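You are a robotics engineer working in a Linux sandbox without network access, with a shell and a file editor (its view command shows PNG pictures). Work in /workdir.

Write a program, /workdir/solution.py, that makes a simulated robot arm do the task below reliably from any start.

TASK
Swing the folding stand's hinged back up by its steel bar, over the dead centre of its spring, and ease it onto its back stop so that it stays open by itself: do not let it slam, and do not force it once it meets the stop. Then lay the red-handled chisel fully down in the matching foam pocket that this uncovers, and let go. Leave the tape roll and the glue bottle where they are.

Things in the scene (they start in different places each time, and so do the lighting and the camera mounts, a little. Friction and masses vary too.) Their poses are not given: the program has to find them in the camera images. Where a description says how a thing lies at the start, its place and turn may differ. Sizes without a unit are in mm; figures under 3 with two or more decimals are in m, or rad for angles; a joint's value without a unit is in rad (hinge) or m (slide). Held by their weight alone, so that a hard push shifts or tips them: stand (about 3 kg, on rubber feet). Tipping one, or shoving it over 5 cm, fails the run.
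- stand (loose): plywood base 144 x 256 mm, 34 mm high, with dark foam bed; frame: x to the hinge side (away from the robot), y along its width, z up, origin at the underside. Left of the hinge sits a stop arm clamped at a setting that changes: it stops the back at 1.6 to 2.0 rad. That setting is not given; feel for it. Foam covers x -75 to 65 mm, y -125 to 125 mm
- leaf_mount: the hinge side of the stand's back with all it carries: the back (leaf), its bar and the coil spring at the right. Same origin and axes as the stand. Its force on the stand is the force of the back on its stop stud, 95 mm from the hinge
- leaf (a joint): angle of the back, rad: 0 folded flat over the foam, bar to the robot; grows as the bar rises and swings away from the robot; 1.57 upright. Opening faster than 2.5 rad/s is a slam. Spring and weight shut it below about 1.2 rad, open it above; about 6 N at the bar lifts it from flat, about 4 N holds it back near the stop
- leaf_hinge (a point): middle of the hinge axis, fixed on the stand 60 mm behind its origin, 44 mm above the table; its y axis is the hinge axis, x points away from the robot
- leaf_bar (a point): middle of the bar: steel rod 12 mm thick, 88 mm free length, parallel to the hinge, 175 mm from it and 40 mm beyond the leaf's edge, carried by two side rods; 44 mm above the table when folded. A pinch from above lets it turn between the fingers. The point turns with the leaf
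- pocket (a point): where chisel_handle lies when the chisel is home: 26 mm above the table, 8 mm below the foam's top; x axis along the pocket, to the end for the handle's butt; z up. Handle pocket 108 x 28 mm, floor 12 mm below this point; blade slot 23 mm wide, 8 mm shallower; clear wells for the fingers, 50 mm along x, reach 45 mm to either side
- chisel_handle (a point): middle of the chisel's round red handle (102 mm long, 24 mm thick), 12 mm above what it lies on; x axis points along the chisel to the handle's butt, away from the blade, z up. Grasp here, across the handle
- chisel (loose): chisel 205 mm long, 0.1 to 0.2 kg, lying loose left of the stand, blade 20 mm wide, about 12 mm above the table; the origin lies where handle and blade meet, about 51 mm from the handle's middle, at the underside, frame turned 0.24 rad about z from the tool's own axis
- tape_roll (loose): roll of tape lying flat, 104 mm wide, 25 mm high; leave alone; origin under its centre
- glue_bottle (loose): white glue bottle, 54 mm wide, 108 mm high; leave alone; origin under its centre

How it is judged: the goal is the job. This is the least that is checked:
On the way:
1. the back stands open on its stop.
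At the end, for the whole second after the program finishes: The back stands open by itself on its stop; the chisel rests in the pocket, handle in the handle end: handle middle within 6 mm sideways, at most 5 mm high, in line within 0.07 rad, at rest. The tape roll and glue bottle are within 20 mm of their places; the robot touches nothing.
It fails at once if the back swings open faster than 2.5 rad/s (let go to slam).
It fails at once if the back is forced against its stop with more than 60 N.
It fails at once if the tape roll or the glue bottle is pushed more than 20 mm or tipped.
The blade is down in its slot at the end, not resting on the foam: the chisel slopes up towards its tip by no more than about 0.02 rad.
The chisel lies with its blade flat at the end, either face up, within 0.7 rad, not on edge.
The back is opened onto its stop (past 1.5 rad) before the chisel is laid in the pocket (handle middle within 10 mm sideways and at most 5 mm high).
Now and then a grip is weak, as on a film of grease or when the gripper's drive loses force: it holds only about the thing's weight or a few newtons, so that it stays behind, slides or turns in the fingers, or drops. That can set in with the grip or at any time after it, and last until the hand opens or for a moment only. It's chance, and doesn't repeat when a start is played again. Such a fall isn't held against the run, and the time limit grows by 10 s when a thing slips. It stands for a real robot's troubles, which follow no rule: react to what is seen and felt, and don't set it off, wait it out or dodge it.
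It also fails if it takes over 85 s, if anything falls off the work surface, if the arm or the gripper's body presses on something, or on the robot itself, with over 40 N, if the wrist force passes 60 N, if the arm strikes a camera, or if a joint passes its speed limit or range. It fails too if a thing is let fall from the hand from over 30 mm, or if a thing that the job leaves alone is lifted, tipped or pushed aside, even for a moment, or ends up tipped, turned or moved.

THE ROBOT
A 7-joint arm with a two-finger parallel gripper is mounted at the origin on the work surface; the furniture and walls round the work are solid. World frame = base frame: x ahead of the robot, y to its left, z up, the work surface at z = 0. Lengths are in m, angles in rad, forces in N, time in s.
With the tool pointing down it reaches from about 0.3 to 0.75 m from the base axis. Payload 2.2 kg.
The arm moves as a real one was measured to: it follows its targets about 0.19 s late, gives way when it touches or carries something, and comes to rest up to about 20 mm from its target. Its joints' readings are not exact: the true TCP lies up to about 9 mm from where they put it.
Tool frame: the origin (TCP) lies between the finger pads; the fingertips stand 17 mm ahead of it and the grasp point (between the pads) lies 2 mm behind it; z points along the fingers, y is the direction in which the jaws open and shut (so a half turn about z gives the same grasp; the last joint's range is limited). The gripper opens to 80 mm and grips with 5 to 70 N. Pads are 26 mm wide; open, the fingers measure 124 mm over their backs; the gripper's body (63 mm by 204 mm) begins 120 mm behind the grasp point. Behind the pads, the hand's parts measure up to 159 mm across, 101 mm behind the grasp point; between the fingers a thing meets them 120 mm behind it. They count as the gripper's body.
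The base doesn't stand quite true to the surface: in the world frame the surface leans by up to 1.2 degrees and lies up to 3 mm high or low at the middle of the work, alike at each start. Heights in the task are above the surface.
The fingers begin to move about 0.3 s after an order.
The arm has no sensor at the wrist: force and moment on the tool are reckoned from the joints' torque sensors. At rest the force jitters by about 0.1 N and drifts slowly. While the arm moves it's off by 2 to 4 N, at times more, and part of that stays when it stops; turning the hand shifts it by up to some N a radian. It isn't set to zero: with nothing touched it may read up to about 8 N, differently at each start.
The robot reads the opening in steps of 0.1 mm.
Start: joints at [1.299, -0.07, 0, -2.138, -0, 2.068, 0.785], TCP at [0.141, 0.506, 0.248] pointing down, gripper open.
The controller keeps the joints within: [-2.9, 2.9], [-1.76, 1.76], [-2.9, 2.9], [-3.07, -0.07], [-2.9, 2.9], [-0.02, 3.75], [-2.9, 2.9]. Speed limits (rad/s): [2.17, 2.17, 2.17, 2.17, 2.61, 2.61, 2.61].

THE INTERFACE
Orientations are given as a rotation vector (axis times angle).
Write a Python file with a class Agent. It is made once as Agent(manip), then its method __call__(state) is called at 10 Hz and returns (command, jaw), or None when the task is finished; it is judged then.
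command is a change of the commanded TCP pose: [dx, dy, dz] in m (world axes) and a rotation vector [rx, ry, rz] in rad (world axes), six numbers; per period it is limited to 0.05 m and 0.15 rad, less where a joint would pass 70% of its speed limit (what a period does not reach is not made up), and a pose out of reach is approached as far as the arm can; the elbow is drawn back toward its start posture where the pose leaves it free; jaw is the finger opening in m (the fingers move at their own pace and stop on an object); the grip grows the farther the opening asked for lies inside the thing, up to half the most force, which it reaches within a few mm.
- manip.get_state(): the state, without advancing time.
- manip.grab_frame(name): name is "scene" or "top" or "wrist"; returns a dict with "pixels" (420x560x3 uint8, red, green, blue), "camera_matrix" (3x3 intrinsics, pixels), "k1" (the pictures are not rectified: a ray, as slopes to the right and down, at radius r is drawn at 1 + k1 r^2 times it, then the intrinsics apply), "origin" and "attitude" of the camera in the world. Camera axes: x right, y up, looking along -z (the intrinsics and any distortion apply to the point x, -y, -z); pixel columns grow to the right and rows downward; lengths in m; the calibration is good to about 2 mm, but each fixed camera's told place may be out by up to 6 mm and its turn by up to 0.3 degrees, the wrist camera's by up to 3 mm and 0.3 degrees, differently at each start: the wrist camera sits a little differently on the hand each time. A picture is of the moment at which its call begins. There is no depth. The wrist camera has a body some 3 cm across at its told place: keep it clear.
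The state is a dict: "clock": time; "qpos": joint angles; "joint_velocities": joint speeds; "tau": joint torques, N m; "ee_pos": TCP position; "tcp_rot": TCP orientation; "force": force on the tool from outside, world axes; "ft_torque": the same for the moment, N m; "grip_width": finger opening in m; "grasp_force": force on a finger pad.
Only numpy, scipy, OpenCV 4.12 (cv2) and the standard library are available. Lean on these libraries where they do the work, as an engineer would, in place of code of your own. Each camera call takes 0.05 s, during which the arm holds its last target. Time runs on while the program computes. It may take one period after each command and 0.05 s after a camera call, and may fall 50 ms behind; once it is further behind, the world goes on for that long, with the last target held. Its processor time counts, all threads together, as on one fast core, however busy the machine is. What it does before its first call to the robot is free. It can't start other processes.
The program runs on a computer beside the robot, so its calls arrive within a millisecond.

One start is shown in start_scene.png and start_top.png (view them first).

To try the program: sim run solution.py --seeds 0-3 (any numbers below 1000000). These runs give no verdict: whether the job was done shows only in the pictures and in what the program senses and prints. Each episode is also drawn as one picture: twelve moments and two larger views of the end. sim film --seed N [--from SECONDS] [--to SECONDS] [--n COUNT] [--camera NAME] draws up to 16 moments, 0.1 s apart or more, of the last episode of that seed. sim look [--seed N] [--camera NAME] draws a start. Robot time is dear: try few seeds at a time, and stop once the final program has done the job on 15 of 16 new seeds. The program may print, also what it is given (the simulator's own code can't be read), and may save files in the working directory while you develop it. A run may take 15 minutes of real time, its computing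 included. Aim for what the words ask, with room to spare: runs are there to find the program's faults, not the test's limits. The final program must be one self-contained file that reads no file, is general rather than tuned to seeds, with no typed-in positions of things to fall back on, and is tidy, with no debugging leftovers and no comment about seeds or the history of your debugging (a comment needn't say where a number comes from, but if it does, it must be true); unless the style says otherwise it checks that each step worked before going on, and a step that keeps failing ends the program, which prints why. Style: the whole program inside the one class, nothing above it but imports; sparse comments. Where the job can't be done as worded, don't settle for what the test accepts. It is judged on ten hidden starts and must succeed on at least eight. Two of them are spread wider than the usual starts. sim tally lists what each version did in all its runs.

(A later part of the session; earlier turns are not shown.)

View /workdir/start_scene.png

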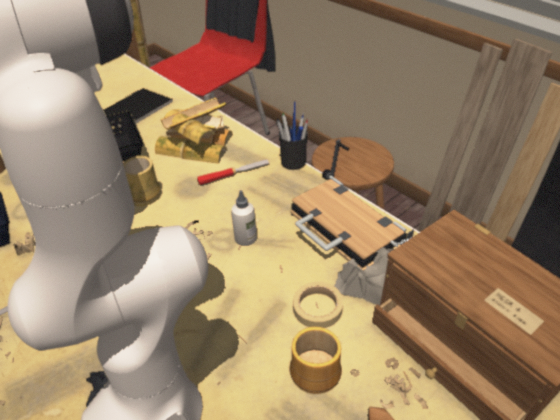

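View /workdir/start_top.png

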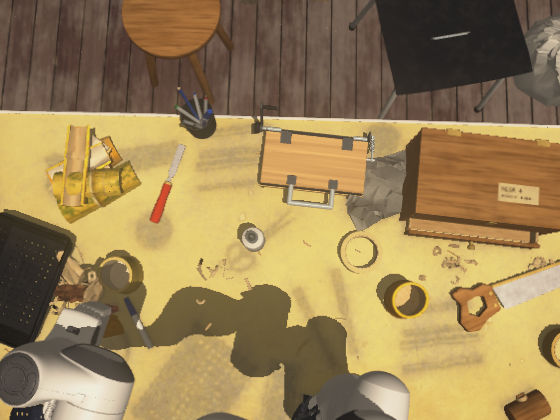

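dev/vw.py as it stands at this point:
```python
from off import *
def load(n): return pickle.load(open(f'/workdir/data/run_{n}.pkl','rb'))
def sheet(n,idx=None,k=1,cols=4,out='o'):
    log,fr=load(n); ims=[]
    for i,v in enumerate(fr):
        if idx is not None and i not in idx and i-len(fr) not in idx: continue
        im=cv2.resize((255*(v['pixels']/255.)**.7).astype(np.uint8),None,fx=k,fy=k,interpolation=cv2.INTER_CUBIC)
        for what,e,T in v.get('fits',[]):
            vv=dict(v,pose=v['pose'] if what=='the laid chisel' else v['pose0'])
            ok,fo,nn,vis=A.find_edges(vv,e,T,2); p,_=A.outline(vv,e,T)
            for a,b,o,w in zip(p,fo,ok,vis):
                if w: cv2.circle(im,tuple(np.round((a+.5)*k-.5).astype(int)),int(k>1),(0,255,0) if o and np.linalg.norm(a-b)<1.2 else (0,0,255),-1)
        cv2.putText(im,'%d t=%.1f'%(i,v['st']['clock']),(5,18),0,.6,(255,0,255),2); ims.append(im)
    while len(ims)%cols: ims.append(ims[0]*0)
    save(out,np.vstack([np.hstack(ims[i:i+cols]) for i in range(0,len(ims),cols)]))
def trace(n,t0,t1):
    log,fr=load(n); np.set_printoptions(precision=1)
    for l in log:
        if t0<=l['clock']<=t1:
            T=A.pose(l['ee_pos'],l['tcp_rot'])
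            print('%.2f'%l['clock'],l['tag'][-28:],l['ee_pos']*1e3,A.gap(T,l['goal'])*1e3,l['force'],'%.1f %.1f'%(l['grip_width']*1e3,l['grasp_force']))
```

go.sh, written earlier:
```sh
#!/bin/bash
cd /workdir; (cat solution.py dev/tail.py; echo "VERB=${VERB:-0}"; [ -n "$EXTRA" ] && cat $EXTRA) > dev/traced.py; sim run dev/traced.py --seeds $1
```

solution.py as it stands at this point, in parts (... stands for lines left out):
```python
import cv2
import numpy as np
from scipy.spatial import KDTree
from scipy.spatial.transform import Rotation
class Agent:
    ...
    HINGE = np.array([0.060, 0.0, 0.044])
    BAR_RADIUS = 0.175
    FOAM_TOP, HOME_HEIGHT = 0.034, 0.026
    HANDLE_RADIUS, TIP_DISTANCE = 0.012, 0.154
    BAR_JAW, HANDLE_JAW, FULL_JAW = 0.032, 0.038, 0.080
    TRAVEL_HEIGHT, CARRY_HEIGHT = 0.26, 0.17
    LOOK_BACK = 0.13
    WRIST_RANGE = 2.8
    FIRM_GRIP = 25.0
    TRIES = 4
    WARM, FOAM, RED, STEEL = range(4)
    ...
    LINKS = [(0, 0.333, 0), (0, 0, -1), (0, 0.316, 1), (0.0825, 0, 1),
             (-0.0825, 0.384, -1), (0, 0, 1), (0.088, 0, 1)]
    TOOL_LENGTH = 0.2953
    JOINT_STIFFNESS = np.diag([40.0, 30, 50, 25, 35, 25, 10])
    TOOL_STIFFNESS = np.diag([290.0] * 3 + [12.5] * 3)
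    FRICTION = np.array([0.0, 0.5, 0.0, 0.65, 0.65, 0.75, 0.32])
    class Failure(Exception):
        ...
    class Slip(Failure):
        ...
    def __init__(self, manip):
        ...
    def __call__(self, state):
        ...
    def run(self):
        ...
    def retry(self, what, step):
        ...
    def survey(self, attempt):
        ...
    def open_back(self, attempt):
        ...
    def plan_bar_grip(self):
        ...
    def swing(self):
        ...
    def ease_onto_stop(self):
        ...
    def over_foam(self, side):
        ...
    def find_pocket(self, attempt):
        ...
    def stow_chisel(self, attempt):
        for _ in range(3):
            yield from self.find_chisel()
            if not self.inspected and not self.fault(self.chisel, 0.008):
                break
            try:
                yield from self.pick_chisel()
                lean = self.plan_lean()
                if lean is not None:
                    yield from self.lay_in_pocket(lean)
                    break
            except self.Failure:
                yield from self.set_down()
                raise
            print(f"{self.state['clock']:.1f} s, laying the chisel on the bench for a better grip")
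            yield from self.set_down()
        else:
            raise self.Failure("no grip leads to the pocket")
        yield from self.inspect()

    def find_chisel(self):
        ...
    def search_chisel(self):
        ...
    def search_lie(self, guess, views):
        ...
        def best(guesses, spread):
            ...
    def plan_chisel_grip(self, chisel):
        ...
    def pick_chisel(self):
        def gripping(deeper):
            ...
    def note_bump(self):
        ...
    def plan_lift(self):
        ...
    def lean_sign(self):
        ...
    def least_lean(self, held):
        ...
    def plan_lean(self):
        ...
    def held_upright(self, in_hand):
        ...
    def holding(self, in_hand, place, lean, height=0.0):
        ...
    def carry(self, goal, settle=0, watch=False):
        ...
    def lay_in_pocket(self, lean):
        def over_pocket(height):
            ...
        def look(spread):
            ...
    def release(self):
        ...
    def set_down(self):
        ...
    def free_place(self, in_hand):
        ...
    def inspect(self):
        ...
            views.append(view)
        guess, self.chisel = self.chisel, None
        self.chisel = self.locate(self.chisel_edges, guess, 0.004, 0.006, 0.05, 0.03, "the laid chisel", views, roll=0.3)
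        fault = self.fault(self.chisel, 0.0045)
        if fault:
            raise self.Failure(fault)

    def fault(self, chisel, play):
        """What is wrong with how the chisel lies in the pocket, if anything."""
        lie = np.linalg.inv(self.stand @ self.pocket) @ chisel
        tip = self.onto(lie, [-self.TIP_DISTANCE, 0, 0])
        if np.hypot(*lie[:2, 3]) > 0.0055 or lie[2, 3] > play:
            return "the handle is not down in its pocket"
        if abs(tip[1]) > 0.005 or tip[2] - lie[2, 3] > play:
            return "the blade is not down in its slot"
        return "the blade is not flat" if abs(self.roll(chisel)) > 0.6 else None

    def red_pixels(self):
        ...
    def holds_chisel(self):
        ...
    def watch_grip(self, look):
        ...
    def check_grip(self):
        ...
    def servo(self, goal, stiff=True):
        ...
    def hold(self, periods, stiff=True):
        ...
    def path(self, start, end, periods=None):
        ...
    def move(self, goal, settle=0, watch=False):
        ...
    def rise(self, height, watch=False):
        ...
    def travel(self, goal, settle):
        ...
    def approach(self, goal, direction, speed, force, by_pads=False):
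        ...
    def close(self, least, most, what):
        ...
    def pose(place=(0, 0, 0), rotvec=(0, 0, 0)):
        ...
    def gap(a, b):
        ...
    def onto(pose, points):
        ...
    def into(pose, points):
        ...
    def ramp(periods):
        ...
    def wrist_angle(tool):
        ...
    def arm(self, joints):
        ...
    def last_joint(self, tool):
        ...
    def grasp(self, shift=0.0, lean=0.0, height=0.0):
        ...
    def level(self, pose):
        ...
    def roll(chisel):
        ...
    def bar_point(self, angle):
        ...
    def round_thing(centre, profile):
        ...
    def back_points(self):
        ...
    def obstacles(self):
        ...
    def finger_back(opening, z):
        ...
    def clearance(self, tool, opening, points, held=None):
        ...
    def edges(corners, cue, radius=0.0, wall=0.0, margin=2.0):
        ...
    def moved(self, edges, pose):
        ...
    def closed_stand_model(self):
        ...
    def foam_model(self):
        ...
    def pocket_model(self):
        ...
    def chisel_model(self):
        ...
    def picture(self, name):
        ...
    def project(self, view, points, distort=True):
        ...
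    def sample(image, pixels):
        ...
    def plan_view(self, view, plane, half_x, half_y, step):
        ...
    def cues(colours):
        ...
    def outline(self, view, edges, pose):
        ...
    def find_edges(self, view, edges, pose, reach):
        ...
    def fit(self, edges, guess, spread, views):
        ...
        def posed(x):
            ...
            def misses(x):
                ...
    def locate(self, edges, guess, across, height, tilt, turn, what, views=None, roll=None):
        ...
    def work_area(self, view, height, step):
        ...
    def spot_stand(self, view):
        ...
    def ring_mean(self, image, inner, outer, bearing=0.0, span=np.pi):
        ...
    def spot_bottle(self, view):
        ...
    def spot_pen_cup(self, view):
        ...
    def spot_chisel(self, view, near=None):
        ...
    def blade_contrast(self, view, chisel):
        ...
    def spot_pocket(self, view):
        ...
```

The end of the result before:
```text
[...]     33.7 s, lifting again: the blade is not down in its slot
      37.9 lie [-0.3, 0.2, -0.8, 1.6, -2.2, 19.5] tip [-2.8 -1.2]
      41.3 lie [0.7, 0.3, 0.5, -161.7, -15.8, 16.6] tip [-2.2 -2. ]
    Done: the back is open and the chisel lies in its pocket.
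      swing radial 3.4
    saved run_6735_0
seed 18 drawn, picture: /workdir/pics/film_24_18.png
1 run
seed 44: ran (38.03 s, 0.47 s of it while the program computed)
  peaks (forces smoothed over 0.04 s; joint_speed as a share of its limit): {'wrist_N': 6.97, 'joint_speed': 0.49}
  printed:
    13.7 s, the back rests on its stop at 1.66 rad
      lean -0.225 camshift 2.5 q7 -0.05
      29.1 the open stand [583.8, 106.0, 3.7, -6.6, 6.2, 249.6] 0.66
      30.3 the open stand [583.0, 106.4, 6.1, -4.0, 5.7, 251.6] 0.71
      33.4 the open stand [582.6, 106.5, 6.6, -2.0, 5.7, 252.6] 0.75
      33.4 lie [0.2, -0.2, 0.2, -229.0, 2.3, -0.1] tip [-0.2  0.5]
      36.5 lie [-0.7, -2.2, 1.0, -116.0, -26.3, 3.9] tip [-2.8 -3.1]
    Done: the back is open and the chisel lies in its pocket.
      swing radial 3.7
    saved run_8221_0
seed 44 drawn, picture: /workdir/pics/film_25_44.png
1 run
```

```bash
cd /workdir/dev; python3 -c "
from vw import *
import glob
sheet('4486_0',range(8,20))
trace('4486_0',35,39)
for f in sorted(glob.glob('../data/run_*.pkl')):
    n=f[12:-4]; log,fr=load(n); o=[]
    for v in fr:
        for what,e,T in v.get('fits',[]):
            if what=='held' and 'tool' in v:
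                P=A.fit(A.chisel_edges,T,np.array([.003,.003,.003,.01,.05,.02]),[v])[0]
                h=np.linalg.inv(v['tool'])@P; o.append('%.1f:%d,%d'%(v['st']['grip_width']*1e3,h[2,3]*1e3,-h[2,0]*1e3))
    print(n,*o)
"; cd ..; sim film --seed 17 --from 35.5 --to 39.5 --n 16 --camera wrist
```

View /workdir/data/o.png

```text
35.08 _chisel/pick_chisel/approach [526.7 235.8  72.4] [ 0.4 -0.4  8.6  0.6 -2.3 -2.2] [ 3.8  0.7 -0.5] 38.0 0.0
35.17 _chisel/pick_chisel/approach [526.7 236.2  71.1] [-0.1  0.   9.7  1.2 -3.  -2. ] [ 3.8 -0.  -0. ] 38.0 0.0
35.27 _chisel/pick_chisel/approach [526.4 236.2  68.6] [-1.   0.1  9.6  1.  -1.9 -1.3] [ 3.4 -0.  -1.1] 38.0 0.0
35.38 _chisel/pick_chisel/approach [526.  236.2  65.4] [-2.1  0.   8.8  0.4 -0.2 -0.6] [ 3.6  0.6 -1.2] 38.0 0.0
35.48 _chisel/pick_chisel/approach [525.6 236.2  62.1] [-3.   0.1  8.   0.1  1.3  0.1] [3.4 0.4 0.1] 38.0 0.0
35.58 _chisel/pick_chisel/approach [525.4 236.3  59.1] [-3.8  0.1  7.4  0.2  2.   0.8] [ 2.7  0.8 -0.1] 38.0 0.0
35.67 _chisel/pick_chisel/approach [525.7 236.4  56.6] [-4.   0.3  7.3  0.5  2.2  1.2] [ 3.1  1.5 -0.3] 38.0 0.0
35.77 _chisel/pick_chisel/approach [526.5 236.7  54.4] [-3.8  0.6  7.6  0.8  1.9  1.5] [ 3.2  0.6 -0.4] 38.0 0.0
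35.88 _chisel/pick_chisel/approach [527.4 237.   52.3] [-3.5  0.8  7.9  1.1  1.6  1.6] [ 3.4  1.4 -0.8] 38.0 0.0
35.98 _chisel/pick_chisel/approach [528.2 237.2  50.1] [-3.2  1.1  8.1  1.3  1.4  1.9] [ 3.   0.6 -1.5] 38.0 0.0
36.08 _chisel/pick_chisel/approach [528.9 237.4  47.6] [-3.2  1.3  8.1  1.5  1.5  2.1] [ 2.8  1.1 -2. ] 38.0 0.0
36.17 _chisel/pick_chisel/approach [529.4 237.6  45. ] [-3.2  1.5  7.9  1.7  1.7  1.9] [ 2.9  0.9 -2. ] 38.0 0.0
36.27 _chisel/pick_chisel/approach [529.9 237.7  42.4] [-3.3  1.6  7.7  2.   1.9  1.4] [ 2.6  1.6 -1.5] 38.0 0.0
36.38 _chisel/pick_chisel/approach [530.5 237.6  39.9] [-3.2  1.5  7.7  2.   1.8  1.1] [2.1 1.  0.2] 38.0 0.1
36.48 stow_chisel/pick_chisel/move [531.1 237.8  39.2] [-0.9  1.6 -0.5  2.3  1.3  1.1] [-0.8  0.   5.8] 38.0 3.1
36.58 stow_chisel/pick_chisel/move [531.2 237.8  39.2] [-0.8  1.6 -0.8  2.3  1.2  1.1] [-1.   0.   5.2] 38.0 3.0
36.67 stow_chisel/pick_chisel/move [531.3 237.9  39.6] [-0.6  1.7 -0.4  2.6  0.6  1.1] [ 1.1 -0.4  1.8] 38.0 1.2
36.77 stow_chisel/pick_chisel/move [531.8 237.8  40. ] [-0.1  1.7 -0.   2.9 -0.2  0.7] [ 3.1  1.8 -0.2] 38.0 0.0
36.88 stow_chisel/pick_chisel/move [532.  237.4  40. ] [ 0.1  1.3  0.   2.7 -0.4  0. ] [ 2.3  2.3 -1.3] 38.0 0.0
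36.98 tow_chisel/pick_chisel/close [532.2 237.   40.1] [ 0.3  0.9  0.1  2.6 -0.5 -0.6] [ 1.2  1.3 -0.9] 38.0 0.0
37.08 tow_chisel/pick_chisel/close [532.3 236.8  40.1] [ 0.4  0.7  0.1  2.5 -0.6 -0.9] [ 1.2  1.2 -1.1] 38.0 0.0
37.17 tow_chisel/pick_chisel/close [532.3 236.8  40.1] [ 0.4  0.7  0.1  2.5 -0.6 -0.9] [ 1.4  1.5 -1. ] 38.0 0.0
37.27 tow_chisel/pick_chisel/close [532.3 236.8  40.1] [ 0.4  0.7  0.1  2.5 -0.6 -1. ] [ 1.6  1.7 -0.8] 38.0 0.0
37.38 tow_chisel/pick_chisel/close [532.3 236.8  40.1] [ 0.4  0.6  0.1  2.5 -0.6 -1. ] [ 1.7  1.4 -0.8] 31.8 0.0
37.48 tow_chisel/pick_chisel/close [532.3 236.7  40. ] [ 0.4  0.6  0.   2.3 -0.4 -1.1] [-1.9  2.1 -0.1] 22.3 3.3
37.58 hisel/pick_chisel/close/hold [531.8 236.6  39.7] [-0.1  0.5 -0.3  1.8  0.6 -0.9] [-0.3  1.9  2.1] 20.2 35.0
37.67 stow_chisel/pick_chisel/move [531.8 236.6  39.7] [-0.1  0.5 -5.2  1.8  0.6 -0.9] [-0.3  1.5  2. ] 20.2 35.0
37.96 stow_chisel/pick_chisel/move [531.8 236.6  39.7] [ -0.1   0.5 -19.3   1.8   0.6  -0.9] [-0.4  1.5  1.9] 20.2 35.0
38.06 stow_chisel/pick_chisel/move [531.7 236.4  40.2] [ -0.2   0.3 -40.    1.1   1.4  -1.3] [ 2.9  1.8 -2.8] 20.2 35.0
38.16 stow_chisel/pick_chisel/move [531.9 235.7  43.6] [ -0.   -0.5 -61.4  -1.8   3.7  -3.2] [ 4.   2.8 -5.6] 20.2 35.0
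38.31 stow_chisel/pick_chisel/move [533.5 234.1  61.2] [  1.6  -2.  -68.7  -7.6   3.7  -5.1] [ 3.3  0.7 -1.7] 20.2 35.0
38.41 stow_chisel/pick_chisel/move [535.8 233.7  79.1] [  3.9  -2.4 -71.8  -9.1  -0.4  -5.4] [ 2.9  1.  -5.3] 20.2 35.0
38.51 stow_chisel/pick_chisel/move [537.2 234.  101.3] [  5.3  -2.1 -63.8  -8.1  -2.6  -5.6] [ 2.7  1.3 -3.4] 20.2 35.0
38.66 stow_chisel/pick_chisel/move [537.3 235.1 136.1] [  5.4  -1.  -33.9  -3.6  -5.8  -4.6] [ 4.3  2.6 -2. ] 20.2 35.0
38.76 sel/lay_in_pocket/carry/move [536.2 235.3 153.2] [  3.5   1.5 -16.8  -0.8 -22.3  -2. ] [ 2.4  0.6 -2.9] 20.2 35.0
38.91 sel/lay_in_pocket/carry/move [535.2 235.5 167.4] [  0.9   6.4  -2.6   2.9 -52.7   2.6] [ 3.3  0.8 -1.9] 19.0 35.9
0065_0 20.1:6,6 20.1:6,21 20.1:6,12 20.1:6,12
0864_0 20.1:6,6 20.1:6,16 20.1:5,14 20.1:5,12
1153_0
1153_1 18.3:2,255 18.6:6,7 18.6:5,35 18.6:5,14 18.6:5,26
2152_0 20.1:9,0 20.1:8,12 20.1:8,13 20.2:8,7
2336_0
2336_1
3760_0 20.2:9,24 20.2:9,29 20.2:9,24 20.2:9,13
4486_0 20.1:5,-6 22.4:15,118 20.2:7,47 18.4:6,127 18.4:6,126 18.6:6,151
5080_0 20.1:6,18 20.1:6,24 20.1:6,10 20.1:6,4
5627_0 20.1:7,13 29.8:9,512
6735_0 20.0:5,12 20.0:4,19 20.0:4,9 20.0:4,-34 20.0:4,-22 20.0:5,8
6775_0 20.2:9,15 20.2:9,14 20.2:9,19 20.2:9,14
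6925_0 20.1:6,1 23.3:8,231 20.1:6,7 20.1:6,20 20.1:6,16 20.1:6,19
7011_0 20.1:7,56 22.4:15,144 20.0:9,82 20.0:7,86 20.0:7,79 20.0:7,88
7341_0 20.0:8,4 20.0:8,16 20.0:8,2 20.0:8,13
7784_0 20.2:9,11 20.2:6,26 20.2:6,16 20.2:6,14
8221_0 20.2:4,35 20.2:3,9 20.2:2,14 20.2:2,20
8454_0 38.0:17,143 18.7:6,14 18.7:6,15 18.7:5,16 18.7:5,7
8780_0 20.1:9,20 20.1:9,27 20.1:9,9 20.1:8,7
9083_0 20.3:11,89 19.8:9,-22 19.8:8,17 19.8:8,6 19.8:8,3
9738_0 20.0:7,-1 20.0:7,9 20.0:6,22 20.0:6,8
picture: /workdir/pics/part_4_17.png
```

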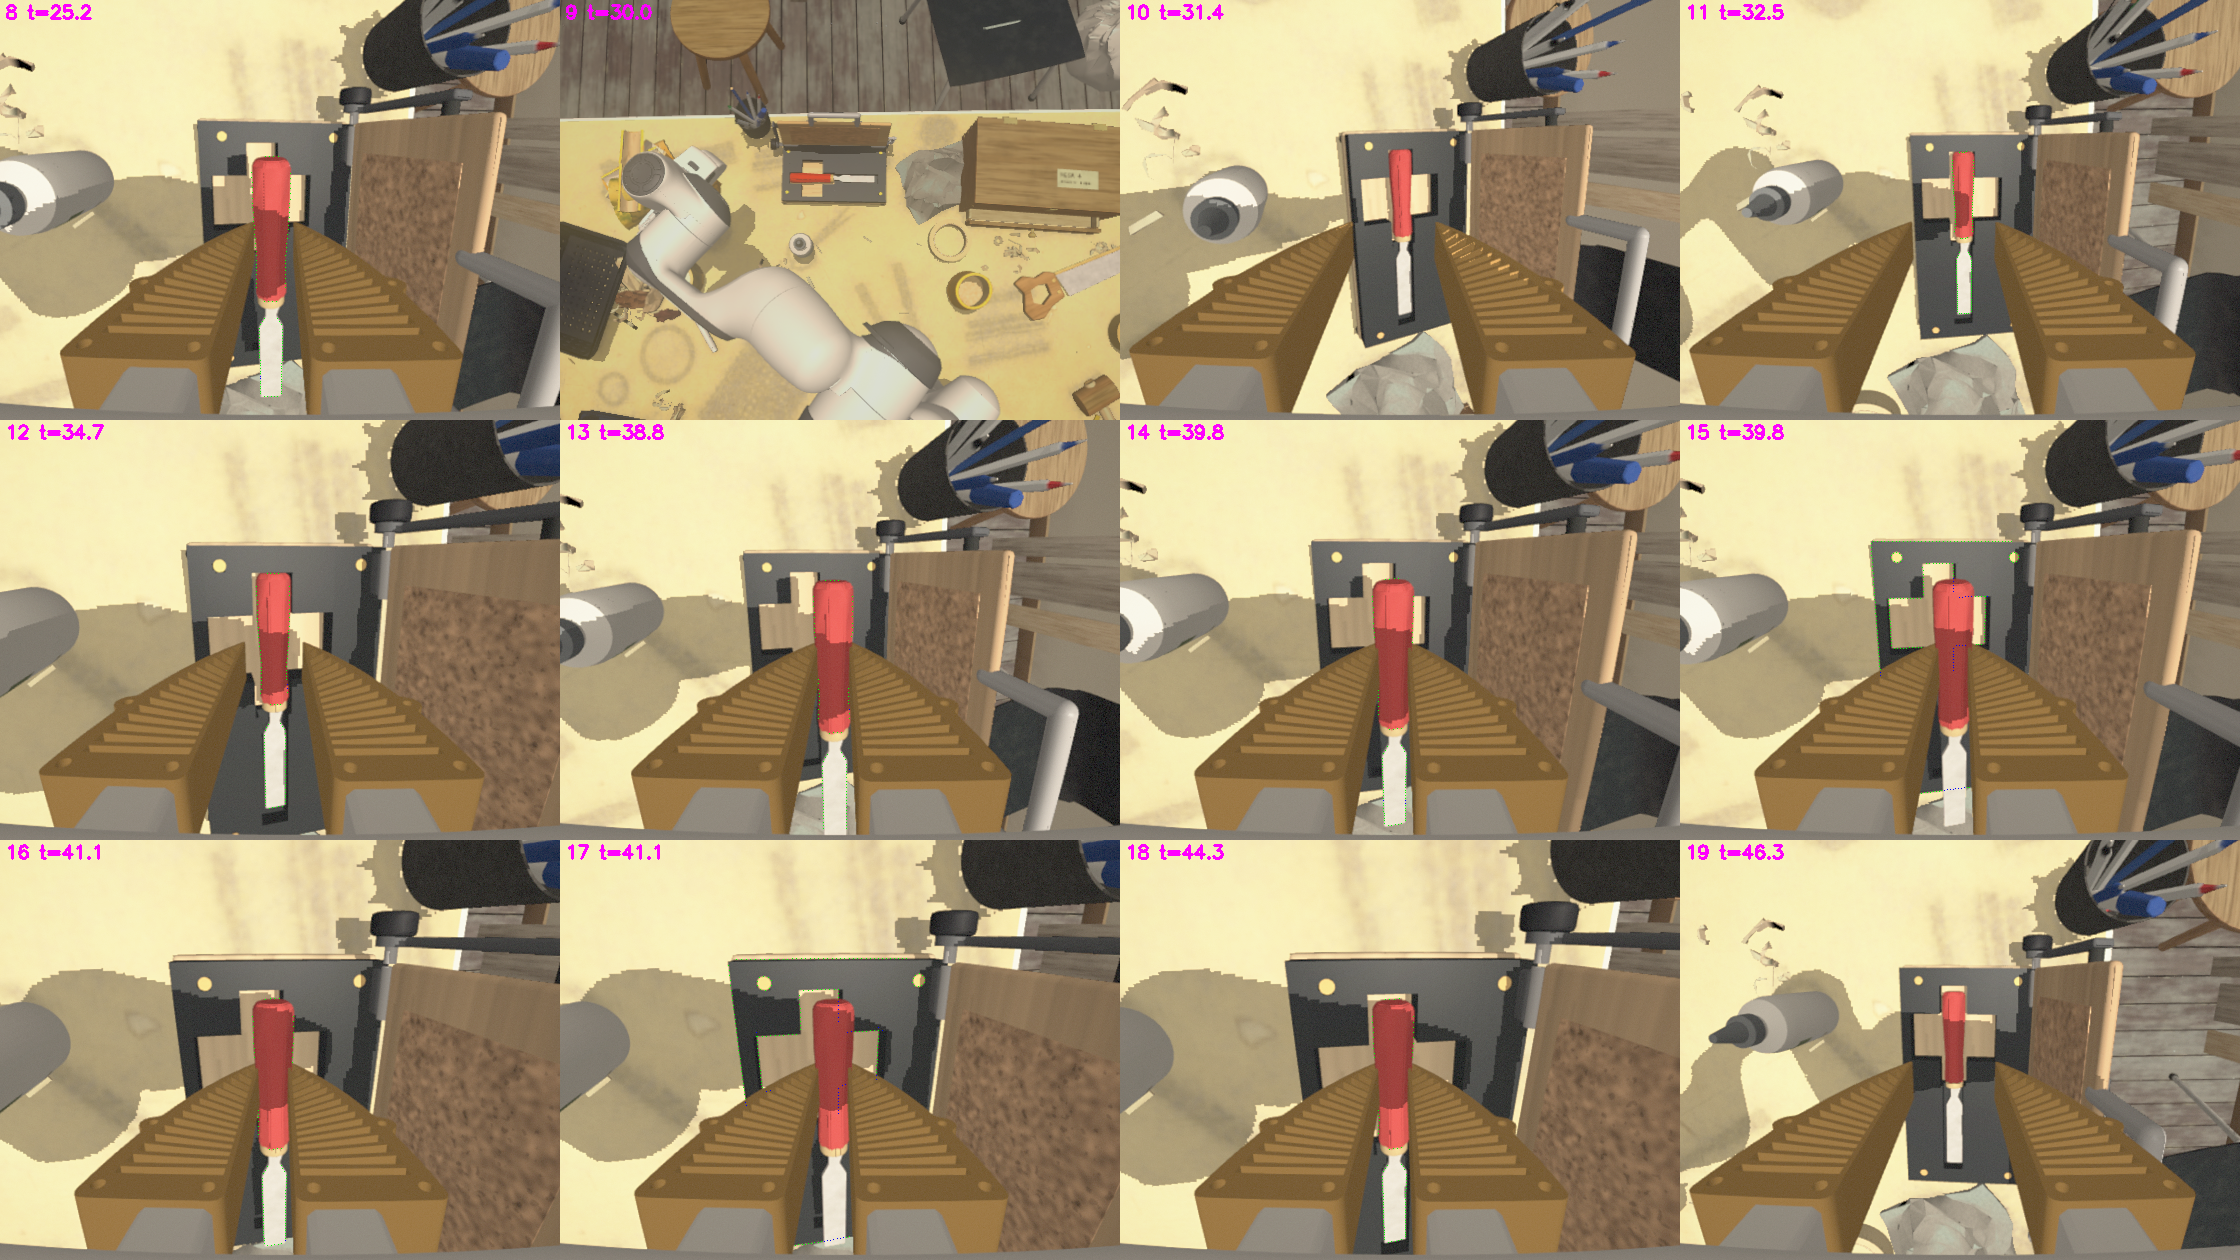

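```bash
cd /workdir; python3 - <<'E'
s=open('solution.py').read()
def rep(a,b):
    global s
    assert a in s,a
    s=s.replace(a,b)
rep('''            if not self.inspected and not self.fault(self.chisel, 0.008):
''','''            lie = self.lie(self.chisel)
            if not self.inspected and np.linalg.norm(lie[:3, 3]) < 0.015 and lie[0, 0] > 0.995:
''')
rep('''    def fault(self''','''    def lie(self, chisel):
        return np.linalg.inv(self.stand @ self.pocket) @ chisel

    def fault(self''')
rep('''        lie = np.linalg.inv(self.stand @ self.pocket) @ chisel
        tip''','''        lie = self.lie(chisel)
        tip''')
open('solution.py','w').write(s)
E
cat > dev/edge.py <<'E'

_Traced = Agent
class Agent(_Traced):
    """dev only: first lays the chisel on the bench with its blade rolled far over"""
    def plan_chisel_grip(s,c):
        g=super().plan_chisel_grip(c)
        if hasattr(s,'once'): return g
        return s.pose((-0.004,0,0),(-0.4,0,0))@s.pose((0,0,.007))@s.pose(rotvec=(0,0,np.pi*(g[0,0]<0)))@s.grasp()
    def plan_lean(s):
        return super().plan_lean() if hasattr(s,'once') else None
    def holding(s,in_hand,place,lean,height=0.0):
        if not hasattr(s,'once'): s.once=True; lean=0.6
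        return super().holding(in_hand,place,lean,height)
E
VERB=1 EXTRA=dev/edge.py dev/go.sh 19; cat solution.py
```

```text
seed 19: ran (49.73 s, 0.78 s of it while the program computed)
  peaks (forces smoothed over 0.04 s; joint_speed as a share of its limit): {'wrist_N': 19.48, 'joint_speed': 0.47}
  printed:
      0.0 the stand [569.5, 134.2, -0.1, 0.0, 0.0, -169.0] 0.81
      2.7 the folded stand [572.6, 125.4, 2.7, 8.4, 8.8, -165.8] 0.90
      3.9 the folded stand [571.0, 126.2, 2.5, 8.3, 10.1, -163.0] 0.93
      6.2 the held bar [570.3, 126.7, 2.3, 7.5, 10.3, -162.9] 0.89
    13.9 s, the back rests on its stop at 1.73 rad
      15.6 the foam [575.5, 121.2, 2.8, 6.6, 8.9, -168.6] 0.98
      15.6 the pocket [565.0, 176.6, 29.3, 8.9, -6.6, 1402.1] 0.98
      pocket [-19.9, 53.0, 26.0, -0.0, 0.0, 1570.7]
      17.4 the chisel [573.1, 443.5, 13.7, 8.6, -8.6, 1481.1] 0.93
      19.2 the chisel [570.7, 442.9, 14.8, 8.7, -10.3, 1483.4] 0.85
      23.0 in hand [1.7, 0.1, -15.6, 402.4, -1.8, -7.1] w=20.2
    23.0 s, laying the chisel on the bench for a better grip
      31.3 the chisel [438.9, 469.8, 11.4, 521.5, -14.3, 1215.9] 0.76
      34.2 the chisel [437.5, 472.5, 14.4, 521.8, -17.6, 1221.8] 0.87
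      38.2 in hand [1.6, 0.1, -11.3, 520.7, -4.8, -21.6] w=20.0
      lean -0.35 camshift 2.1 q7 0.38
      40.4 in hand [1.9, -0.0, -10.8, 520.9, -4.4, -22.9] w=20.0
      40.4 the open stand [573.5, 127.2, 2.8, 6.3, 6.8, -161.0] 0.77
      41.7 in hand [1.6, 0.1, -11.2, 521.3, -6.3, -20.0] w=20.0
      41.7 the open stand [572.4, 127.8, 3.3, 6.6, 5.1, -160.6] 0.83
      44.9 in hand [1.6, 0.0, -10.9, 521.3, -6.2, -18.7] w=20.0
      44.9 the open stand [571.5, 127.9, 3.1, 6.8, 4.3, -160.2] 0.81
      44.9 lie [-0.2, -1.1, -1.7, 170.1, 0.7, 2.5] tip [-1.5 -1.5]
      47.1 the open stand [572.3, 126.4, 4.0, 6.2, 3.1, -160.6] 0.94
      48.2 the open stand [574.9, 120.7, 2.1, 6.6, 4.6, -168.9] 0.96
      48.2 the laid chisel [558.8, 184.5, 29.6, 101.9, -12.1, 1411.9] 0.94
      48.2 lie [1.0, 1.7, 0.0, 97.6, -5.3, 1.5] tip [ 1.5 -0.8]
    Done: the back is open and the chisel lies in its pocket.
      swing radial 3.0
    saved run_2307_0
seed 19 drawn, picture: /workdir/pics/film_26_19.png
1 run
import cv2
import numpy as np
from scipy.spatial import KDTree
from scipy.spatial.transform import Rotation


class Agent:
    """Opens the folding stand and lays the chisel in its pocket. Poses are 4x4 matrices."""

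    HINGE = np.array([0.060, 0.0, 0.044])
    BAR_RADIUS = 0.175
    FOAM_TOP, HOME_HEIGHT = 0.034, 0.026
    HANDLE_RADIUS, TIP_DISTANCE = 0.012, 0.154
    BAR_JAW, HANDLE_JAW, FULL_JAW = 0.032, 0.038, 0.080
    TRAVEL_HEIGHT, CARRY_HEIGHT = 0.26, 0.17
    LOOK_BACK = 0.13
    WRIST_RANGE = 2.8
    FIRM_GRIP = 25.0
    TRIES = 4
    WARM, FOAM, RED, STEEL = range(4)

    # Arm: link offsets a, d and twist; joint stiffness, tool stiffness and joint friction.
    LINKS = [(0, 0.333, 0), (0, 0, -1), (0, 0.316, 1), (0.0825, 0, 1),
             (-0.0825, 0.384, -1), (0, 0, 1), (0.088, 0, 1)]
    TOOL_LENGTH = 0.2953
    JOINT_STIFFNESS = np.diag([40.0, 30, 50, 25, 35, 25, 10])
    TOOL_STIFFNESS = np.diag([290.0] * 3 + [12.5] * 3)
    FRICTION = np.array([0.0, 0.5, 0.0, 0.65, 0.65, 0.75, 0.32])

    class Failure(Exception):
        pass

    class Slip(Failure):
        pass

    def __init__(self, manip):
        cv2.setNumThreads(1)
        self.manip = manip
        self.jaw = self.FULL_JAW
        self.camera_shift = 0.0
        self.top_shift = np.zeros(3)
        self.bumps = np.zeros((0, 3))
        self.in_hand = None
        self.disturbed = self.inspected = False
        self.time_limit = 85.0
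        self.closed_edges = self.closed_stand_model()
        self.chisel_edges = self.chisel_model()
        self.job = self.run()

    def __call__(self, state):
        self.state = state
        self.tool = self.pose(state["ee_pos"], state["tcp_rot"])
        try:
            return next(self.job), self.jaw
        except StopIteration:
            print("Done: the back is open and the chisel lies in its pocket.")
        except self.Failure as why:
            print(f"Stopped: {why}.")
        return None

    # ---- The job

    def run(self):
        self.start = self.goal = self.commanded = self.tool
        self.past_goals = [self.tool] * 4
        self.bias = np.zeros(6)
        yield from self.retry("surveying the bench", self.survey)
        yield from self.retry("opening the back", self.open_back)
        yield from self.ease_onto_stop()
        yield from self.retry("finding the pocket", self.find_pocket)
        yield from self.retry("stowing the chisel", self.stow_chisel)

    def retry(self, what, step):
        for attempt in range(self.TRIES):
            try:
                return (yield from step(attempt))
            except self.Failure as why:
                print(f"{self.state['clock']:.1f} s, {what}: {why}")
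                self.time_limit += 10 * isinstance(why, self.Slip)
            if self.state["clock"] > self.time_limit - 17:
                break
        yield from self.rise(self.TRAVEL_HEIGHT)
        raise self.Failure(f"{what} failed {attempt + 1} times, and no tries or no time remain")

    def survey(self, attempt):
        if attempt:
            yield from self.move(self.pose(rotvec=(0, 0, 0.15)) @ self.goal, settle=2)
        top = self.picture("top")
        self.stand = self.spot_stand(top)
        self.clutter = np.vstack([self.spot_bottle(top), self.spot_pen_cup(top)])
        self.chisel = self.spot_chisel(top)

    def open_back(self, attempt):
        self.jaw = self.BAR_JAW
        above_bar = self.stand @ self.pose(self.bar_point(0) + [0.02, 0, 0.13], (0, 0, np.pi / 2)) @ self.grasp()
        yield from self.move(above_bar, settle=3)
        spotted = self.stand
        self.stand = self.locate(self.closed_edges, self.stand, 0.012, 0.012, 0.02, 0.04, "the folded stand")
        if attempt == 0:
            self.top_shift = self.stand[:3, 3] - spotted[:3, 3]
            self.clutter += self.top_shift
            if self.chisel is not None:
                self.chisel = self.pose(self.top_shift) @ self.chisel

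        grip = self.plan_bar_grip()
        yield from self.move(self.stand @ grip @ self.pose((0, 0, -0.045)), settle=5)
        self.stand = self.locate(self.closed_edges, self.stand, 0.003, 0.003, 0.004, 0.008, "the folded stand")
        try:
            goal = self.stand @ grip
            if (yield from self.approach(goal, goal[:3, 2], 0.045, 9.0)):
                raise self.Failure("the fingers met something beside the bar")
            yield from self.close(0.005, 0.016, "the bar")
            self.stand = self.locate(self.closed_edges, self.stand, 0.003, 0.003, 0.003, 0.008, "the held bar")
            # The pinched bar lies midway between the fingers, which calibrates the wrist camera sideways.
            offset = self.into(self.tool, self.onto(self.stand, self.bar_point(0)))[1]
            self.camera_shift -= offset
            self.stand = self.pose(-offset * self.tool[:3, 1]) @ self.stand
            yield from self.swing()
        except self.Failure:
            self.jaw = self.BAR_JAW
            yield from self.hold(6, stiff=False)
            yield from self.move(self.tool @ self.pose((0, 0, -0.05)))
            raise

    def plan_bar_grip(self):
        """Tool pose on the folded bar, in the stand's frame, clear of the bottle."""
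        bar = self.pose(self.bar_point(0), (0, 0, np.pi / 2))
        options = [(abs(shift) * 0.2 + abs(lean) * 0.02, bar @ self.grasp(shift, lean, -0.002))
                   for shift in (0, -0.01, 0.01, -0.02, 0.02) for lean in (0, 0.1, 0.2, 0.3)]
        clutter = self.into(self.stand, self.clutter)
        return min(options, key=lambda o: o[0] - min(self.clearance(o[1], self.BAR_JAW, clutter), 0.015))[1]

    def swing(self):
        """Carries the pinched bar past the dead centre, short of the earliest stop."""
        held = np.linalg.inv(self.stand) @ self.tool
        offset = held[:3, 3] - self.bar_point(0)
        upright = self.pose(rotvec=(0, 0, np.pi / 2)) @ self.grasp()
        unlean = self.gap(upright, held)[3:]
        rest = self.state["force"]
        path = []
        for share in self.ramp(38):
            goal = self.pose(rotvec=unlean * share) @ held
            goal[:3, 3] = self.bar_point(1.45 * share) + offset
            path.append(self.stand @ goal)
        for done, goal in enumerate(path):
            yield self.servo(goal, stiff=False)
            if self.state["grip_width"] < 0.005:
                raise self.Slip("the bar slipped out of the fingers")
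            arm = self.into(self.stand, self.tool[:3, 3]) - offset - self.HINGE
            slid = np.hypot(arm[0], arm[2]) - self.BAR_RADIUS > 0.008
            jammed = np.linalg.norm(self.state["force"] - rest) > 25
            if jammed or (slid and np.arctan2(arm[2], -arm[0]) < 1.05):
                for back in path[done::-1]:
                    yield self.servo(back, stiff=False)
                yield from self.hold(4, stiff=False)
                raise self.Failure("the back jammed") if jammed else self.Slip("the bar slid towards the fingertips")
        yield from self.hold(4, stiff=False)

    def ease_onto_stop(self):
        """The spring presses the bar on the far finger, which gives way until its pad feels no load."""
        _, side, _ = self.into(self.stand, self.goal[:3, 3])
        ahead = self.bar_point(1.45)[0]
        turn = self.pose(rotvec=(0, 0, np.pi / 2)) @ self.grasp()
        self.jaw = 0.016
        yield from self.hold(5, stiff=False)
        unloaded, angle = 0, 1.45
        while unloaded < 6:
            bar_x = self.into(self.stand, self.tool[:3, 3])[0] + self.state["grip_width"] / 2 - 0.006
            if self.state["grasp_force"] > 0.15 or angle < 1.54:
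                unloaded, angle = 0, np.arccos((self.HINGE[0] - bar_x) / self.BAR_RADIUS)
            else:
                unloaded += 1
            if self.jaw < self.FULL_JAW:
                self.jaw = min(self.jaw + 0.005, self.FULL_JAW)
            else:
                ahead += 0.002
            if ahead > self.bar_point(2.15)[0] - 0.02:
                yield from self.rise(self.TRAVEL_HEIGHT)
                raise self.Failure("the back met no stop")
            yield self.servo(self.stand @ self.pose((ahead, side, self.bar_point(angle)[2] - 0.007)) @ turn)
        self.leaf_angle = angle
        print(f"{self.state['clock']:.1f} s, the back rests on its stop at {angle:.2f} rad")
        self.jaw = self.FULL_JAW
        yield from self.move(self.pose((0, 0, 0.042)) @ self.goal, settle=1)

    def over_foam(self, side):
        return self.stand @ self.pose((-0.035, side, self.TRAVEL_HEIGHT), (0, 0, np.pi / 2)) @ self.grasp()

    def find_pocket(self, attempt):
        yield from self.move(self.over_foam(-0.02 * attempt), settle=3)
        view = self.picture("wrist")
        self.stand = self.locate(self.foam_model(), self.stand, 0.006, 0.006, 0.01, 0.015, "the foam", [view])
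        pocket = self.spot_pocket(view)
        pocket = self.locate(self.pocket_model(), pocket, 0.003, 1e-4, 1e-4, 0.002, "the pocket", [view])
        self.pocket = np.linalg.inv(self.stand) @ pocket
        self.open_edges = np.vstack([self.foam_model(), self.moved(self.pocket_model(), self.pocket)])

    def stow_chisel(self, attempt):
        for _ in range(3):
            yield from self.find_chisel()
            lie = self.lie(self.chisel)
            if not self.inspected and np.linalg.norm(lie[:3, 3]) < 0.015 and lie[0, 0] > 0.995:
                break
            try:
                yield from self.pick_chisel()
                lean = self.plan_lean()
                if lean is not None:
                    yield from self.lay_in_pocket(lean)
                    break
            except self.Failure:
                yield from self.set_down()
                raise
            print(f"{self.state['clock']:.1f} s, laying the chisel on the bench for a better grip")
            yield from self.set_down()
        else:
            raise self.Failure("no grip leads to the pocket")
        yield from self.inspect()

    def find_chisel(self):
        """Takes the hand over the chisel and measures how it lies; self.chisel is None while it is lost."""
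        self.jaw = 0.055
        if self.chisel is None:
            yield from self.rise(self.CARRY_HEIGHT)
            yield from self.hold(6)
            self.chisel = self.search_chisel()
        if self.chisel is None:
            yield from self.rise(self.TRAVEL_HEIGHT)
            yield from self.move(self.start, settle=1)
            self.chisel = self.search_chisel()
        if self.chisel is None:
            yield from self.move(self.over_foam(0), settle=1)
            self.chisel = self.search_chisel()
        if self.chisel is None:
            raise self.Failure("the chisel is not in sight")
        expected, self.chisel = self.chisel, None
        level, over = self.level(expected), self.plan_chisel_grip(expected) @ self.pose((0, 0, -self.LOOK_BACK))
        looks = [level @ over]
        if self.disturbed:
            asides = [level @ self.pose(rotvec=(lean, 0, 0)) @ over for lean in (-0.3, 0.3)]
            things = self.obstacles()
            looks.insert(0, max(asides, key=lambda at: min(self.clearance(at, self.jaw, things), 0.015) + 0.1 * at[2, 3]))
        views = []
        for look in looks:
            yield from self.travel(look, settle=2)
            views.append(self.picture("wrist"))
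        guess = self.spot_chisel(views[-1], expected)
        if guess is None:
            raise self.Failure("the chisel is not under the hand")
        if self.disturbed:
            guess = self.search_lie(guess, views)
        self.chisel = self.locate(self.chisel_edges, guess, 0.004, 0.005, 0.005, 0.03, "the chisel", views[-1:])

    def search_chisel(self):
        chisel = self.spot_chisel(self.picture("top"))
        return self.spot_chisel(self.picture("wrist")) if chisel is None else chisel

    def search_lie(self, guess, views):
        """A chisel that has been handled may lie high or slope, and its blade may be rolled."""
        def best(guesses, spread):
            fits = [self.fit(self.chisel_edges, guess, np.array(spread), views) for guess in guesses]
            return max(fits, key=lambda fit: fit[1])[0]

        sight = views[-1]["pose"][:3, 3] - guess[:3, 3]
        sloped = best([self.pose(sight * nearer) @ guess @ self.pose(rotvec=(0, pitch, 0))
                       for nearer in (0, -0.07, 0.07) for pitch in (0, -0.25, 0.25)], [0.006, 0.004, 0.01, 0.01, 0.1, 0.03])
        return best([sloped @ self.pose(rotvec=(roll, 0, 0)) for roll in (0, -0.5, 0.5, -1.0, 1.0, 1.57)],
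                    [0.004, 0.004, 0.005, 0.2, 0.03, 0.03])

    def plan_chisel_grip(self, chisel):
        """Tool pose in the levelled chisel's frame: within the wrist's range and clear of everything."""
        level, home = self.level(chisel), self.stand @ self.pocket
        roll = self.roll(chisel)
        things = self.obstacles()
< truncated lines 309-763 >
...ain of corners; all sizes given in mm."""
        corners, rows = np.array(corners, float), []
        radii = np.broadcast_to(radius, len(corners))
        for a, b, ra, rb in zip(corners, corners[1:], radii, radii[1:]):
            length = np.linalg.norm(b - a)
            for s in np.linspace(margin, length - margin, max(int(length / 3), 1)) / length:
                rows.append([*(a + s * (b - a)) / 1000, *(b - a) / length, (ra + s * (rb - ra)) / 1000, wall / 1000, cue])
        return np.array(rows)

    def moved(self, edges, pose):
        return np.c_[self.onto(pose, edges[:, :3]), edges[:, 3:6] @ pose[:3, :3].T, edges[:, 6:]]

    def closed_stand_model(self):
        parts = []
        for side in (-1, 1):
            for x0, x1, y, half in ((26, 56, 75 * side, 13), (-72, -50.5, 50 * side, 11)):
                plate = [(x1, y + half, 51.5), (x0, y + half, 51.5), (x0, y - half, 51.5), (x1, y - half, 51.5)]
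                outline = plate if x0 > 0 else plate[2:] + plate[:2]
                parts.append(self.edges(outline, self.WARM))
            parts.append(self.edges([(-107, 50 * side, 44), (-80, 50 * side, 44)], self.STEEL, 6))
            parts.append(self.edges([(-80, 50 * side, 44), (-107, 50 * side, 44)], self.STEEL, 6))
            parts.append(self.edges([(-115, -43 * side, 44), (-115, 43 * side, 44)], self.STEEL, 6))
        return np.vstack(parts)

    def foam_model(self):
        rim = [(45, 125, 34), (-75, 125, 34), (-75, -125, 34), (45, -125, 34)]
        parts = [self.edges(rim, self.FOAM, wall=18)]
        for x in (-55, 45):
            for y in (-112, 112):
                pin = [(x + 4.5 * np.cos(a), y - 4.5 * np.sin(a), 35) for a in np.linspace(0, 2 * np.pi, 11)]
                parts.append(self.edges(pin, self.FOAM, margin=1.39))
        return np.vstack(parts)

    def pocket_model(self):
        half = [(-54, 14), (-25, 14), (-25, 45), (25, 45), (25, 14), (54, 14)]
        rim = half + [(x, -y) for x, y in half[::-1]]
        return self.edges([(x, y, 8) for x, y in rim], self.FOAM, wall=18, margin=3)

    def chisel_model(self):
        along = [(x, 0, 0) for x in (-46, -35, -20, 0, 12, 25, 42)]
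        radii = [10.8, 10.1, 9.9, 11.1, 11.7, 12.0, 12.0]
        blade = [(-70.4, 3.3, 1), (-79.6, 7.9, 1), (-155.6, 7.9, 1), (-155.6, -7.9, 1), (-79.6, -7.9, 1), (-70.4, -3.3, 1)]
        return np.vstack([
            self.edges(along, self.RED, radii), self.edges(along[::-1], self.RED, radii[::-1]),
            self.edges([(44.6, -6, 3.1), (44.6, 6, 3.1)], self.RED, 5, wall=6.2),
            self.edges([(-48.9, 6, 7.8), (-48.9, -6, 7.8)], self.RED, 1),
            self.edges(blade, self.STEEL, 1)])

    # ---- Vision

    def picture(self, name):
        state = self.manip.get_state()
        view = self.manip.grab_frame(name)
        view["pose"] = self.pose(view["origin"], view["attitude"])
        view["hidden"] = np.zeros(view["pixels"].shape[:2], np.uint8)
        if name == "wrist":
            tool = view["tool"] = self.pose(state["ee_pos"], state["tcp_rot"])
            view["pose"][:3, 3] += self.camera_shift * tool[:3, 1]
            inner = state["grip_width"] / 2
            for side in (-1, 1):
                finger = [(x * half, side * (inner + y), z) for x in (-1, 1)
                          for half, thick, z in ((0.011, 0.005, 0.019), (0.016, 0.04, -0.11)) for y in (0, thick)]
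                outline = self.project(view, self.onto(tool, finger), distort=False)
                cv2.fillConvexPoly(view["hidden"], cv2.convexHull(outline.astype(np.int32)), 1)
        return view

    def project(self, view, points, distort=True):
        local = self.into(view["pose"], points)
        slopes = local[..., :2] / local[..., 2:] * [-1, 1]
        if distort:
            slopes = slopes * (1 + view["k1"] * np.minimum((slopes ** 2).sum(-1, keepdims=True), 3))
        return slopes * np.diag(view["camera_matrix"])[:2] + view["camera_matrix"][:2, 2]

    @staticmethod
    def sample(image, pixels):
        return cv2.remap(image, pixels.astype(np.float32), None, cv2.INTER_LINEAR, borderMode=cv2.BORDER_REPLICATE)

    def plan_view(self, view, plane, half_x, half_y, step):
        """The picture laid on a plane, and the plane's point for each of its pixels."""
        x, y = np.meshgrid(np.arange(-half_x, half_x, step), np.arange(-half_y, half_y, step))
        points = self.onto(plane, np.dstack([x, y, 0 * x]))
        return self.sample(view["pixels"], self.project(view, points)).astype(np.float32), points

    @staticmethod
    def cues(colours):
        r, g, b = np.moveaxis(colours + 4, -1, 0)
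        warm = (r - b) / (r + b)
        return np.array([2 * warm, 0.3 * np.log(r) + warm, (abs(g - b) + g - r) / (g + r), 2 * warm - 0.5 * np.log(b)])

    def outline(self, view, edges, pose):
        """Where the edges show in a view, and their normals there."""
        world = self.moved(edges, pose)
        points, along = world[:, :3], world[:, 3:6]
        sight = points - view["pose"][:3, 3]
        out = np.cross(sight, along)
        out /= np.linalg.norm(out, axis=1, keepdims=True)
        wall_seen = out @ pose[:3, 2] < 0
        points = points + out * world[:, 6:7] - np.outer(world[:, 7] * wall_seen, pose[:3, 2])
        pixels = self.project(view, points)
        tangent = self.project(view, points + 0.001 * along) - pixels
        return pixels, tangent[:, ::-1] * [-1, 1] / np.linalg.norm(tangent, axis=1, keepdims=True)

    def find_edges(self, view, edges, pose, reach):
        """Searches across each edge; gives which were found, where, and the share of the visible ones."""
        pixels, normals = self.outline(view, edges, pose)
        steps = np.arange(-reach - 2, reach + 2.1, 0.5)
        colours = self.sample(view["pixels"], pixels[:, None] + steps[:, None] * normals[:, None]).astype(float)
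        rows = np.arange(len(edges))
        cue = self.cues(colours)[edges[:, 8].astype(int), rows]
        rise = cue[:, 6:-2] - cue[:, 2:-6]
        best = np.argmax(rise * (1 - 0.4 * (steps[4:-4] / reach) ** 2), axis=1)
        window = colours[rows[:, None], best[:, None] + np.arange(1, 8)]
        contrast = window[:, -1] - window[:, 0]
        blend = np.einsum("nkc,nc->nk", window - window[:, :1], contrast) / ((contrast ** 2).sum(1)[:, None] + 1e-6)
        offsets = steps[best + 4] + np.clip(3.5 * (0.5 - blend.mean(1)), -1, 1)
        found = pixels + offsets[:, None] * normals
        height, width = view["hidden"].shape
        visible = (pixels > 3).all(1) & (pixels < [width - 4, height - 12]).all(1)
        visible &= self.sample(view["hidden"], pixels[None])[0] == 0
        return visible & (rise[rows, best] > 0.12), found, normals, visible

    def fit(self, edges, guess, spread, views):
        """Robust least-squares pose about a guess; also the share of visible edge points that agree with it."""
        def posed(x):
            return guess @ self.pose(x[:3] * spread[:3], x[3:] * spread[3:])

        x = np.zeros(6)
        distance = np.linalg.norm(views[0]["pose"][:3, 3] - guess[:3, 3])
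        first = np.clip(2.5 * spread[0] * views[0]["camera_matrix"][0, 0] / distance, 5, 22)
        for reach in np.round(np.geomspace(first, 2, 5)):
            matches = [self.find_edges(view, edges, posed(x), reach) for view in views]

            def misses(x):
                return np.concatenate([((self.outline(view, edges[ok], posed(x))[0] - found[ok]) * normals[ok]).sum(1)
                                       for view, (ok, found, normals, _) in zip(views, matches)])

            miss = misses(x)
            slopes = np.array([(misses(x + 0.01 * unit) - miss) / 0.01 for unit in np.eye(6)]).T
            step = np.zeros(6)
            for scale in np.geomspace(reach, max(reach / 8, 0.5), 6):
                weighted = slopes.T / (1 + ((miss + slopes @ step) / scale) ** 2) / 2
                step = -np.linalg.solve(weighted @ slopes + np.eye(6), weighted @ miss + x)
            x += step
        agreeing = np.exp(-(misses(x) / 1.4) ** 2).sum()
        return posed(x), agreeing / max(sum(match[3].sum() for match in matches), 40)

    def locate(self, edges, guess, across, height, tilt, turn, what, views=None, roll=None):
        spread = np.array([across, across, height, roll or tilt, tilt, turn])
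        pose, share = self.fit(edges, guess, spread, views or [self.picture("wrist")])
        if share < 0.4:
            raise self.Failure(f"{what} is not seen where it should be")
        return pose

    def work_area(self, view, height, step):
        return self.plan_view(view, self.pose((0.5, 0.15, height)), 0.35, 0.6, step)

    def spot_stand(self, view):
        """Matches the pattern of steel plates and bar on wood, at every turn."""
        step, size = 0.003, 101
        colours, points = self.work_area(view, 0.049, step)
        warm = self.cues(colours)[self.WARM]
        pattern = np.zeros((300, 300), np.float32)
        steel = [(26, 58, 62, 88), (-72, -50, 39, 61), (-121, -75, 44, 56), (-121, -109, 0, 56)]
        for value, boxes in ((1, [(-75, 56, 0, 125), (-132, -78, 0, 68)]), (-1, steel)):
            for x0, x1, y0, y1 in boxes:
                pattern[150 + y0:150 + y1, 150 + x0:150 + x1] = value
        pattern[:150] = pattern[150:][::-1]
        pattern[pattern > 0] = (pattern < 0).sum() / (pattern > 0).sum()
        pattern = cv2.resize(pattern, (size, size), interpolation=cv2.INTER_AREA)
        best = (-np.inf, None)
        for turn in np.arange(-0.8, 0.81, 0.04):
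            spin = cv2.getRotationMatrix2D((size // 2, size // 2), -np.degrees(turn), 1)
            scores = cv2.filter2D(np.clip(warm, 0, 0.6), -1, cv2.warpAffine(pattern, spin, (size, size)))
            _, score, _, (column, row) = cv2.minMaxLoc(scores)
            if score > best[0]:
                best = (score, self.pose(points[row, column] * [1, 1, 0], (0, 0, turn)))
        return self.locate(self.closed_edges, best[1], 0.003, 0.001, 0.002, 0.03, "the stand", [view])

    def ring_mean(self, image, inner, outer, bearing=0.0, span=np.pi):
        """Mean over a ring, or a sector of it, about each pixel of a 2 mm plan view."""
        y, x = np.mgrid[-28:29, -28:29] * 0.002
        place = (x + 1j * y) * np.exp(-1j * bearing)
        ring = (abs(place) >= inner) & (abs(place) < outer) & (abs(np.angle(place)) <= span)
        return cv2.filter2D(image, -1, ring / ring.sum())

    def spot_bottle(self, view):
        """A white shoulder round a dark cap, on the coloured bench."""
        colours, points = self.work_area(view, 0.08, 0.002)
        warm = np.clip(self.cues(colours)[self.WARM], 0, 0.5)
        blue = np.log(colours[..., 2] + 20)
        greyer = self.ring_mean(warm, 0.031, 0.04) - self.ring_mean(warm, 0, 0.024)
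        capped = self.ring_mean(blue, 0.017, 0.024) - self.ring_mean(blue, 0, 0.012)
        _, score, _, (column, row) = cv2.minMaxLoc(np.minimum(greyer, capped / 2))
        if score < 0.08:
            return np.zeros((0, 3))
        profile = [(0.027, z) for z in (0.02, 0.04, 0.06, 0.08)] + [(0.015, 0.095), (0.006, 0.108)]
        return self.round_thing(points[row, column], profile)

    def spot_pen_cup(self, view):
        """A black cup with blue pens, whose round foot shows against the bench on the camera's side."""
        colours, points = self.work_area(view, 0.0, 0.002)
        yellow = (colours[..., 1] - colours[..., 2]) / (colours[..., 1] + colours[..., 2] + 8)
        bench = np.clip(yellow / np.percentile(yellow, 75), 0, 0.8)
        cue = bench + 0.5 * np.log(colours[..., 1] + 10)
        steps = [self.ring_mean(cue, 0.035, 0.043, bearing, 0.4) - self.ring_mean(cue, 0.022, 0.032, bearing, 0.4)
                 for bearing in np.pi + np.array([-0.7, 0.1, 0.9])]
        scores = np.min(steps, axis=0) + np.mean(steps, axis=0) + self.ring_mean(bench, 0.036, 0.05, np.pi, 1.0)
        scores += 5 * cv2.dilate(np.clip(-self.cues(colours)[self.WARM], 0, 0.3), np.ones((41, 41)))
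        scores -= self.ring_mean(cue - np.median(cue), 0, 0.03)
        _, score, _, (column, row) = cv2.minMaxLoc(scores * (self.into(self.stand, points)[..., 1] > 0.1))
        if score < 2.2:
            return np.zeros((0, 3))
        return self.round_thing(points[row, column], [(0.043, z) for z in np.linspace(0.015, 0.105, 7)])

    def spot_chisel(self, view, near=None):
        """The red blob of the handle's size; the blade is at its greyer end."""
        if near is None:
            colours, points = self.work_area(view, self.HANDLE_RADIUS, 0.002)
        else:
            colours, points = self.plan_view(view, self.pose(near[:3, 3]), 0.1, 0.1, 0.001)
        red = (self.cues(colours)[self.RED] < -0.15).astype(np.uint8)
        _, labels, stats, _ = cv2.connectedComponentsWithStats(red)
        for label in 1 + np.argsort(-stats[1:, cv2.CC_STAT_AREA])[:4]:
            blob = points[labels == label]
            axis = np.linalg.svd(blob - blob.mean(0), full_matrices=False)[2][0]
            pose = self.pose(blob.mean(0), (0, 0, np.arctan2(axis[1], axis[0])))
            local = self.into(pose, blob)
            length, width, _ = np.ptp(local, axis=0)
            if not (0.08 < length < 0.135 and 0.012 < width < 0.036):
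                continue
            pose = pose @ self.pose((local[:, 0].max() - length / 2, 0, 0))
            options = [pose, pose @ self.pose(rotvec=(0, 0, np.pi))]
            if near is not None:
                return self.level(max(options, key=lambda option: option[:3, 0] @ near[:3, 0]))
            pose = max(options, key=lambda option: self.blade_contrast(view, option))
            x, y, _ = self.into(self.stand, pose[:3, 3])
            if -0.08 < x < 0.07 and abs(y) < 0.13:
                sight = view["pose"][:3, 3] - pose[:3, 3]
                pose[:3, 3] += sight * self.FOAM_TOP / sight[2]
            return self.pose(self.top_shift) @ pose
        return None

    def blade_contrast(self, view, chisel):
        strip = self.plan_view(view, chisel @ self.pose((-0.11, 0, 0)), 0.035, 0.0201, 0.002)[0]
        cue = self.cues(strip)[self.STEEL]
        return np.median(np.minimum(cue[:3].mean(0), cue[-3:].mean(0)) - cue[8:13].mean(0))

    def spot_pocket(self, view):
        """Matches the light cross of the pocket's floor; the blade slot runs towards the roomier side."""
        floor = self.stand @ self.pose((-0.005, 0, self.HOME_HEIGHT))
        colours, points = self.plan_view(view, floor, 0.07, 0.125, 0.001)
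        cross = np.zeros((117, 99), np.float32)
        cross[4:-4, 35:-35] = cross[33:-33, 4:-4] = 1
        scores = cv2.matchTemplate(self.cues(colours)[self.FOAM], cross, cv2.TM_CCOEFF_NORMED)
        _, score, _, (column, row) = cv2.minMaxLoc(scores)
        if score < 0.5:
            raise self.Failure("no pocket shows in the foam")
        x, y, _ = self.into(self.stand, points[row + 58, column + 49])
        return self.stand @ self.pose((x, y, self.HOME_HEIGHT), (0, 0, np.copysign(np.pi / 2, y)))
```

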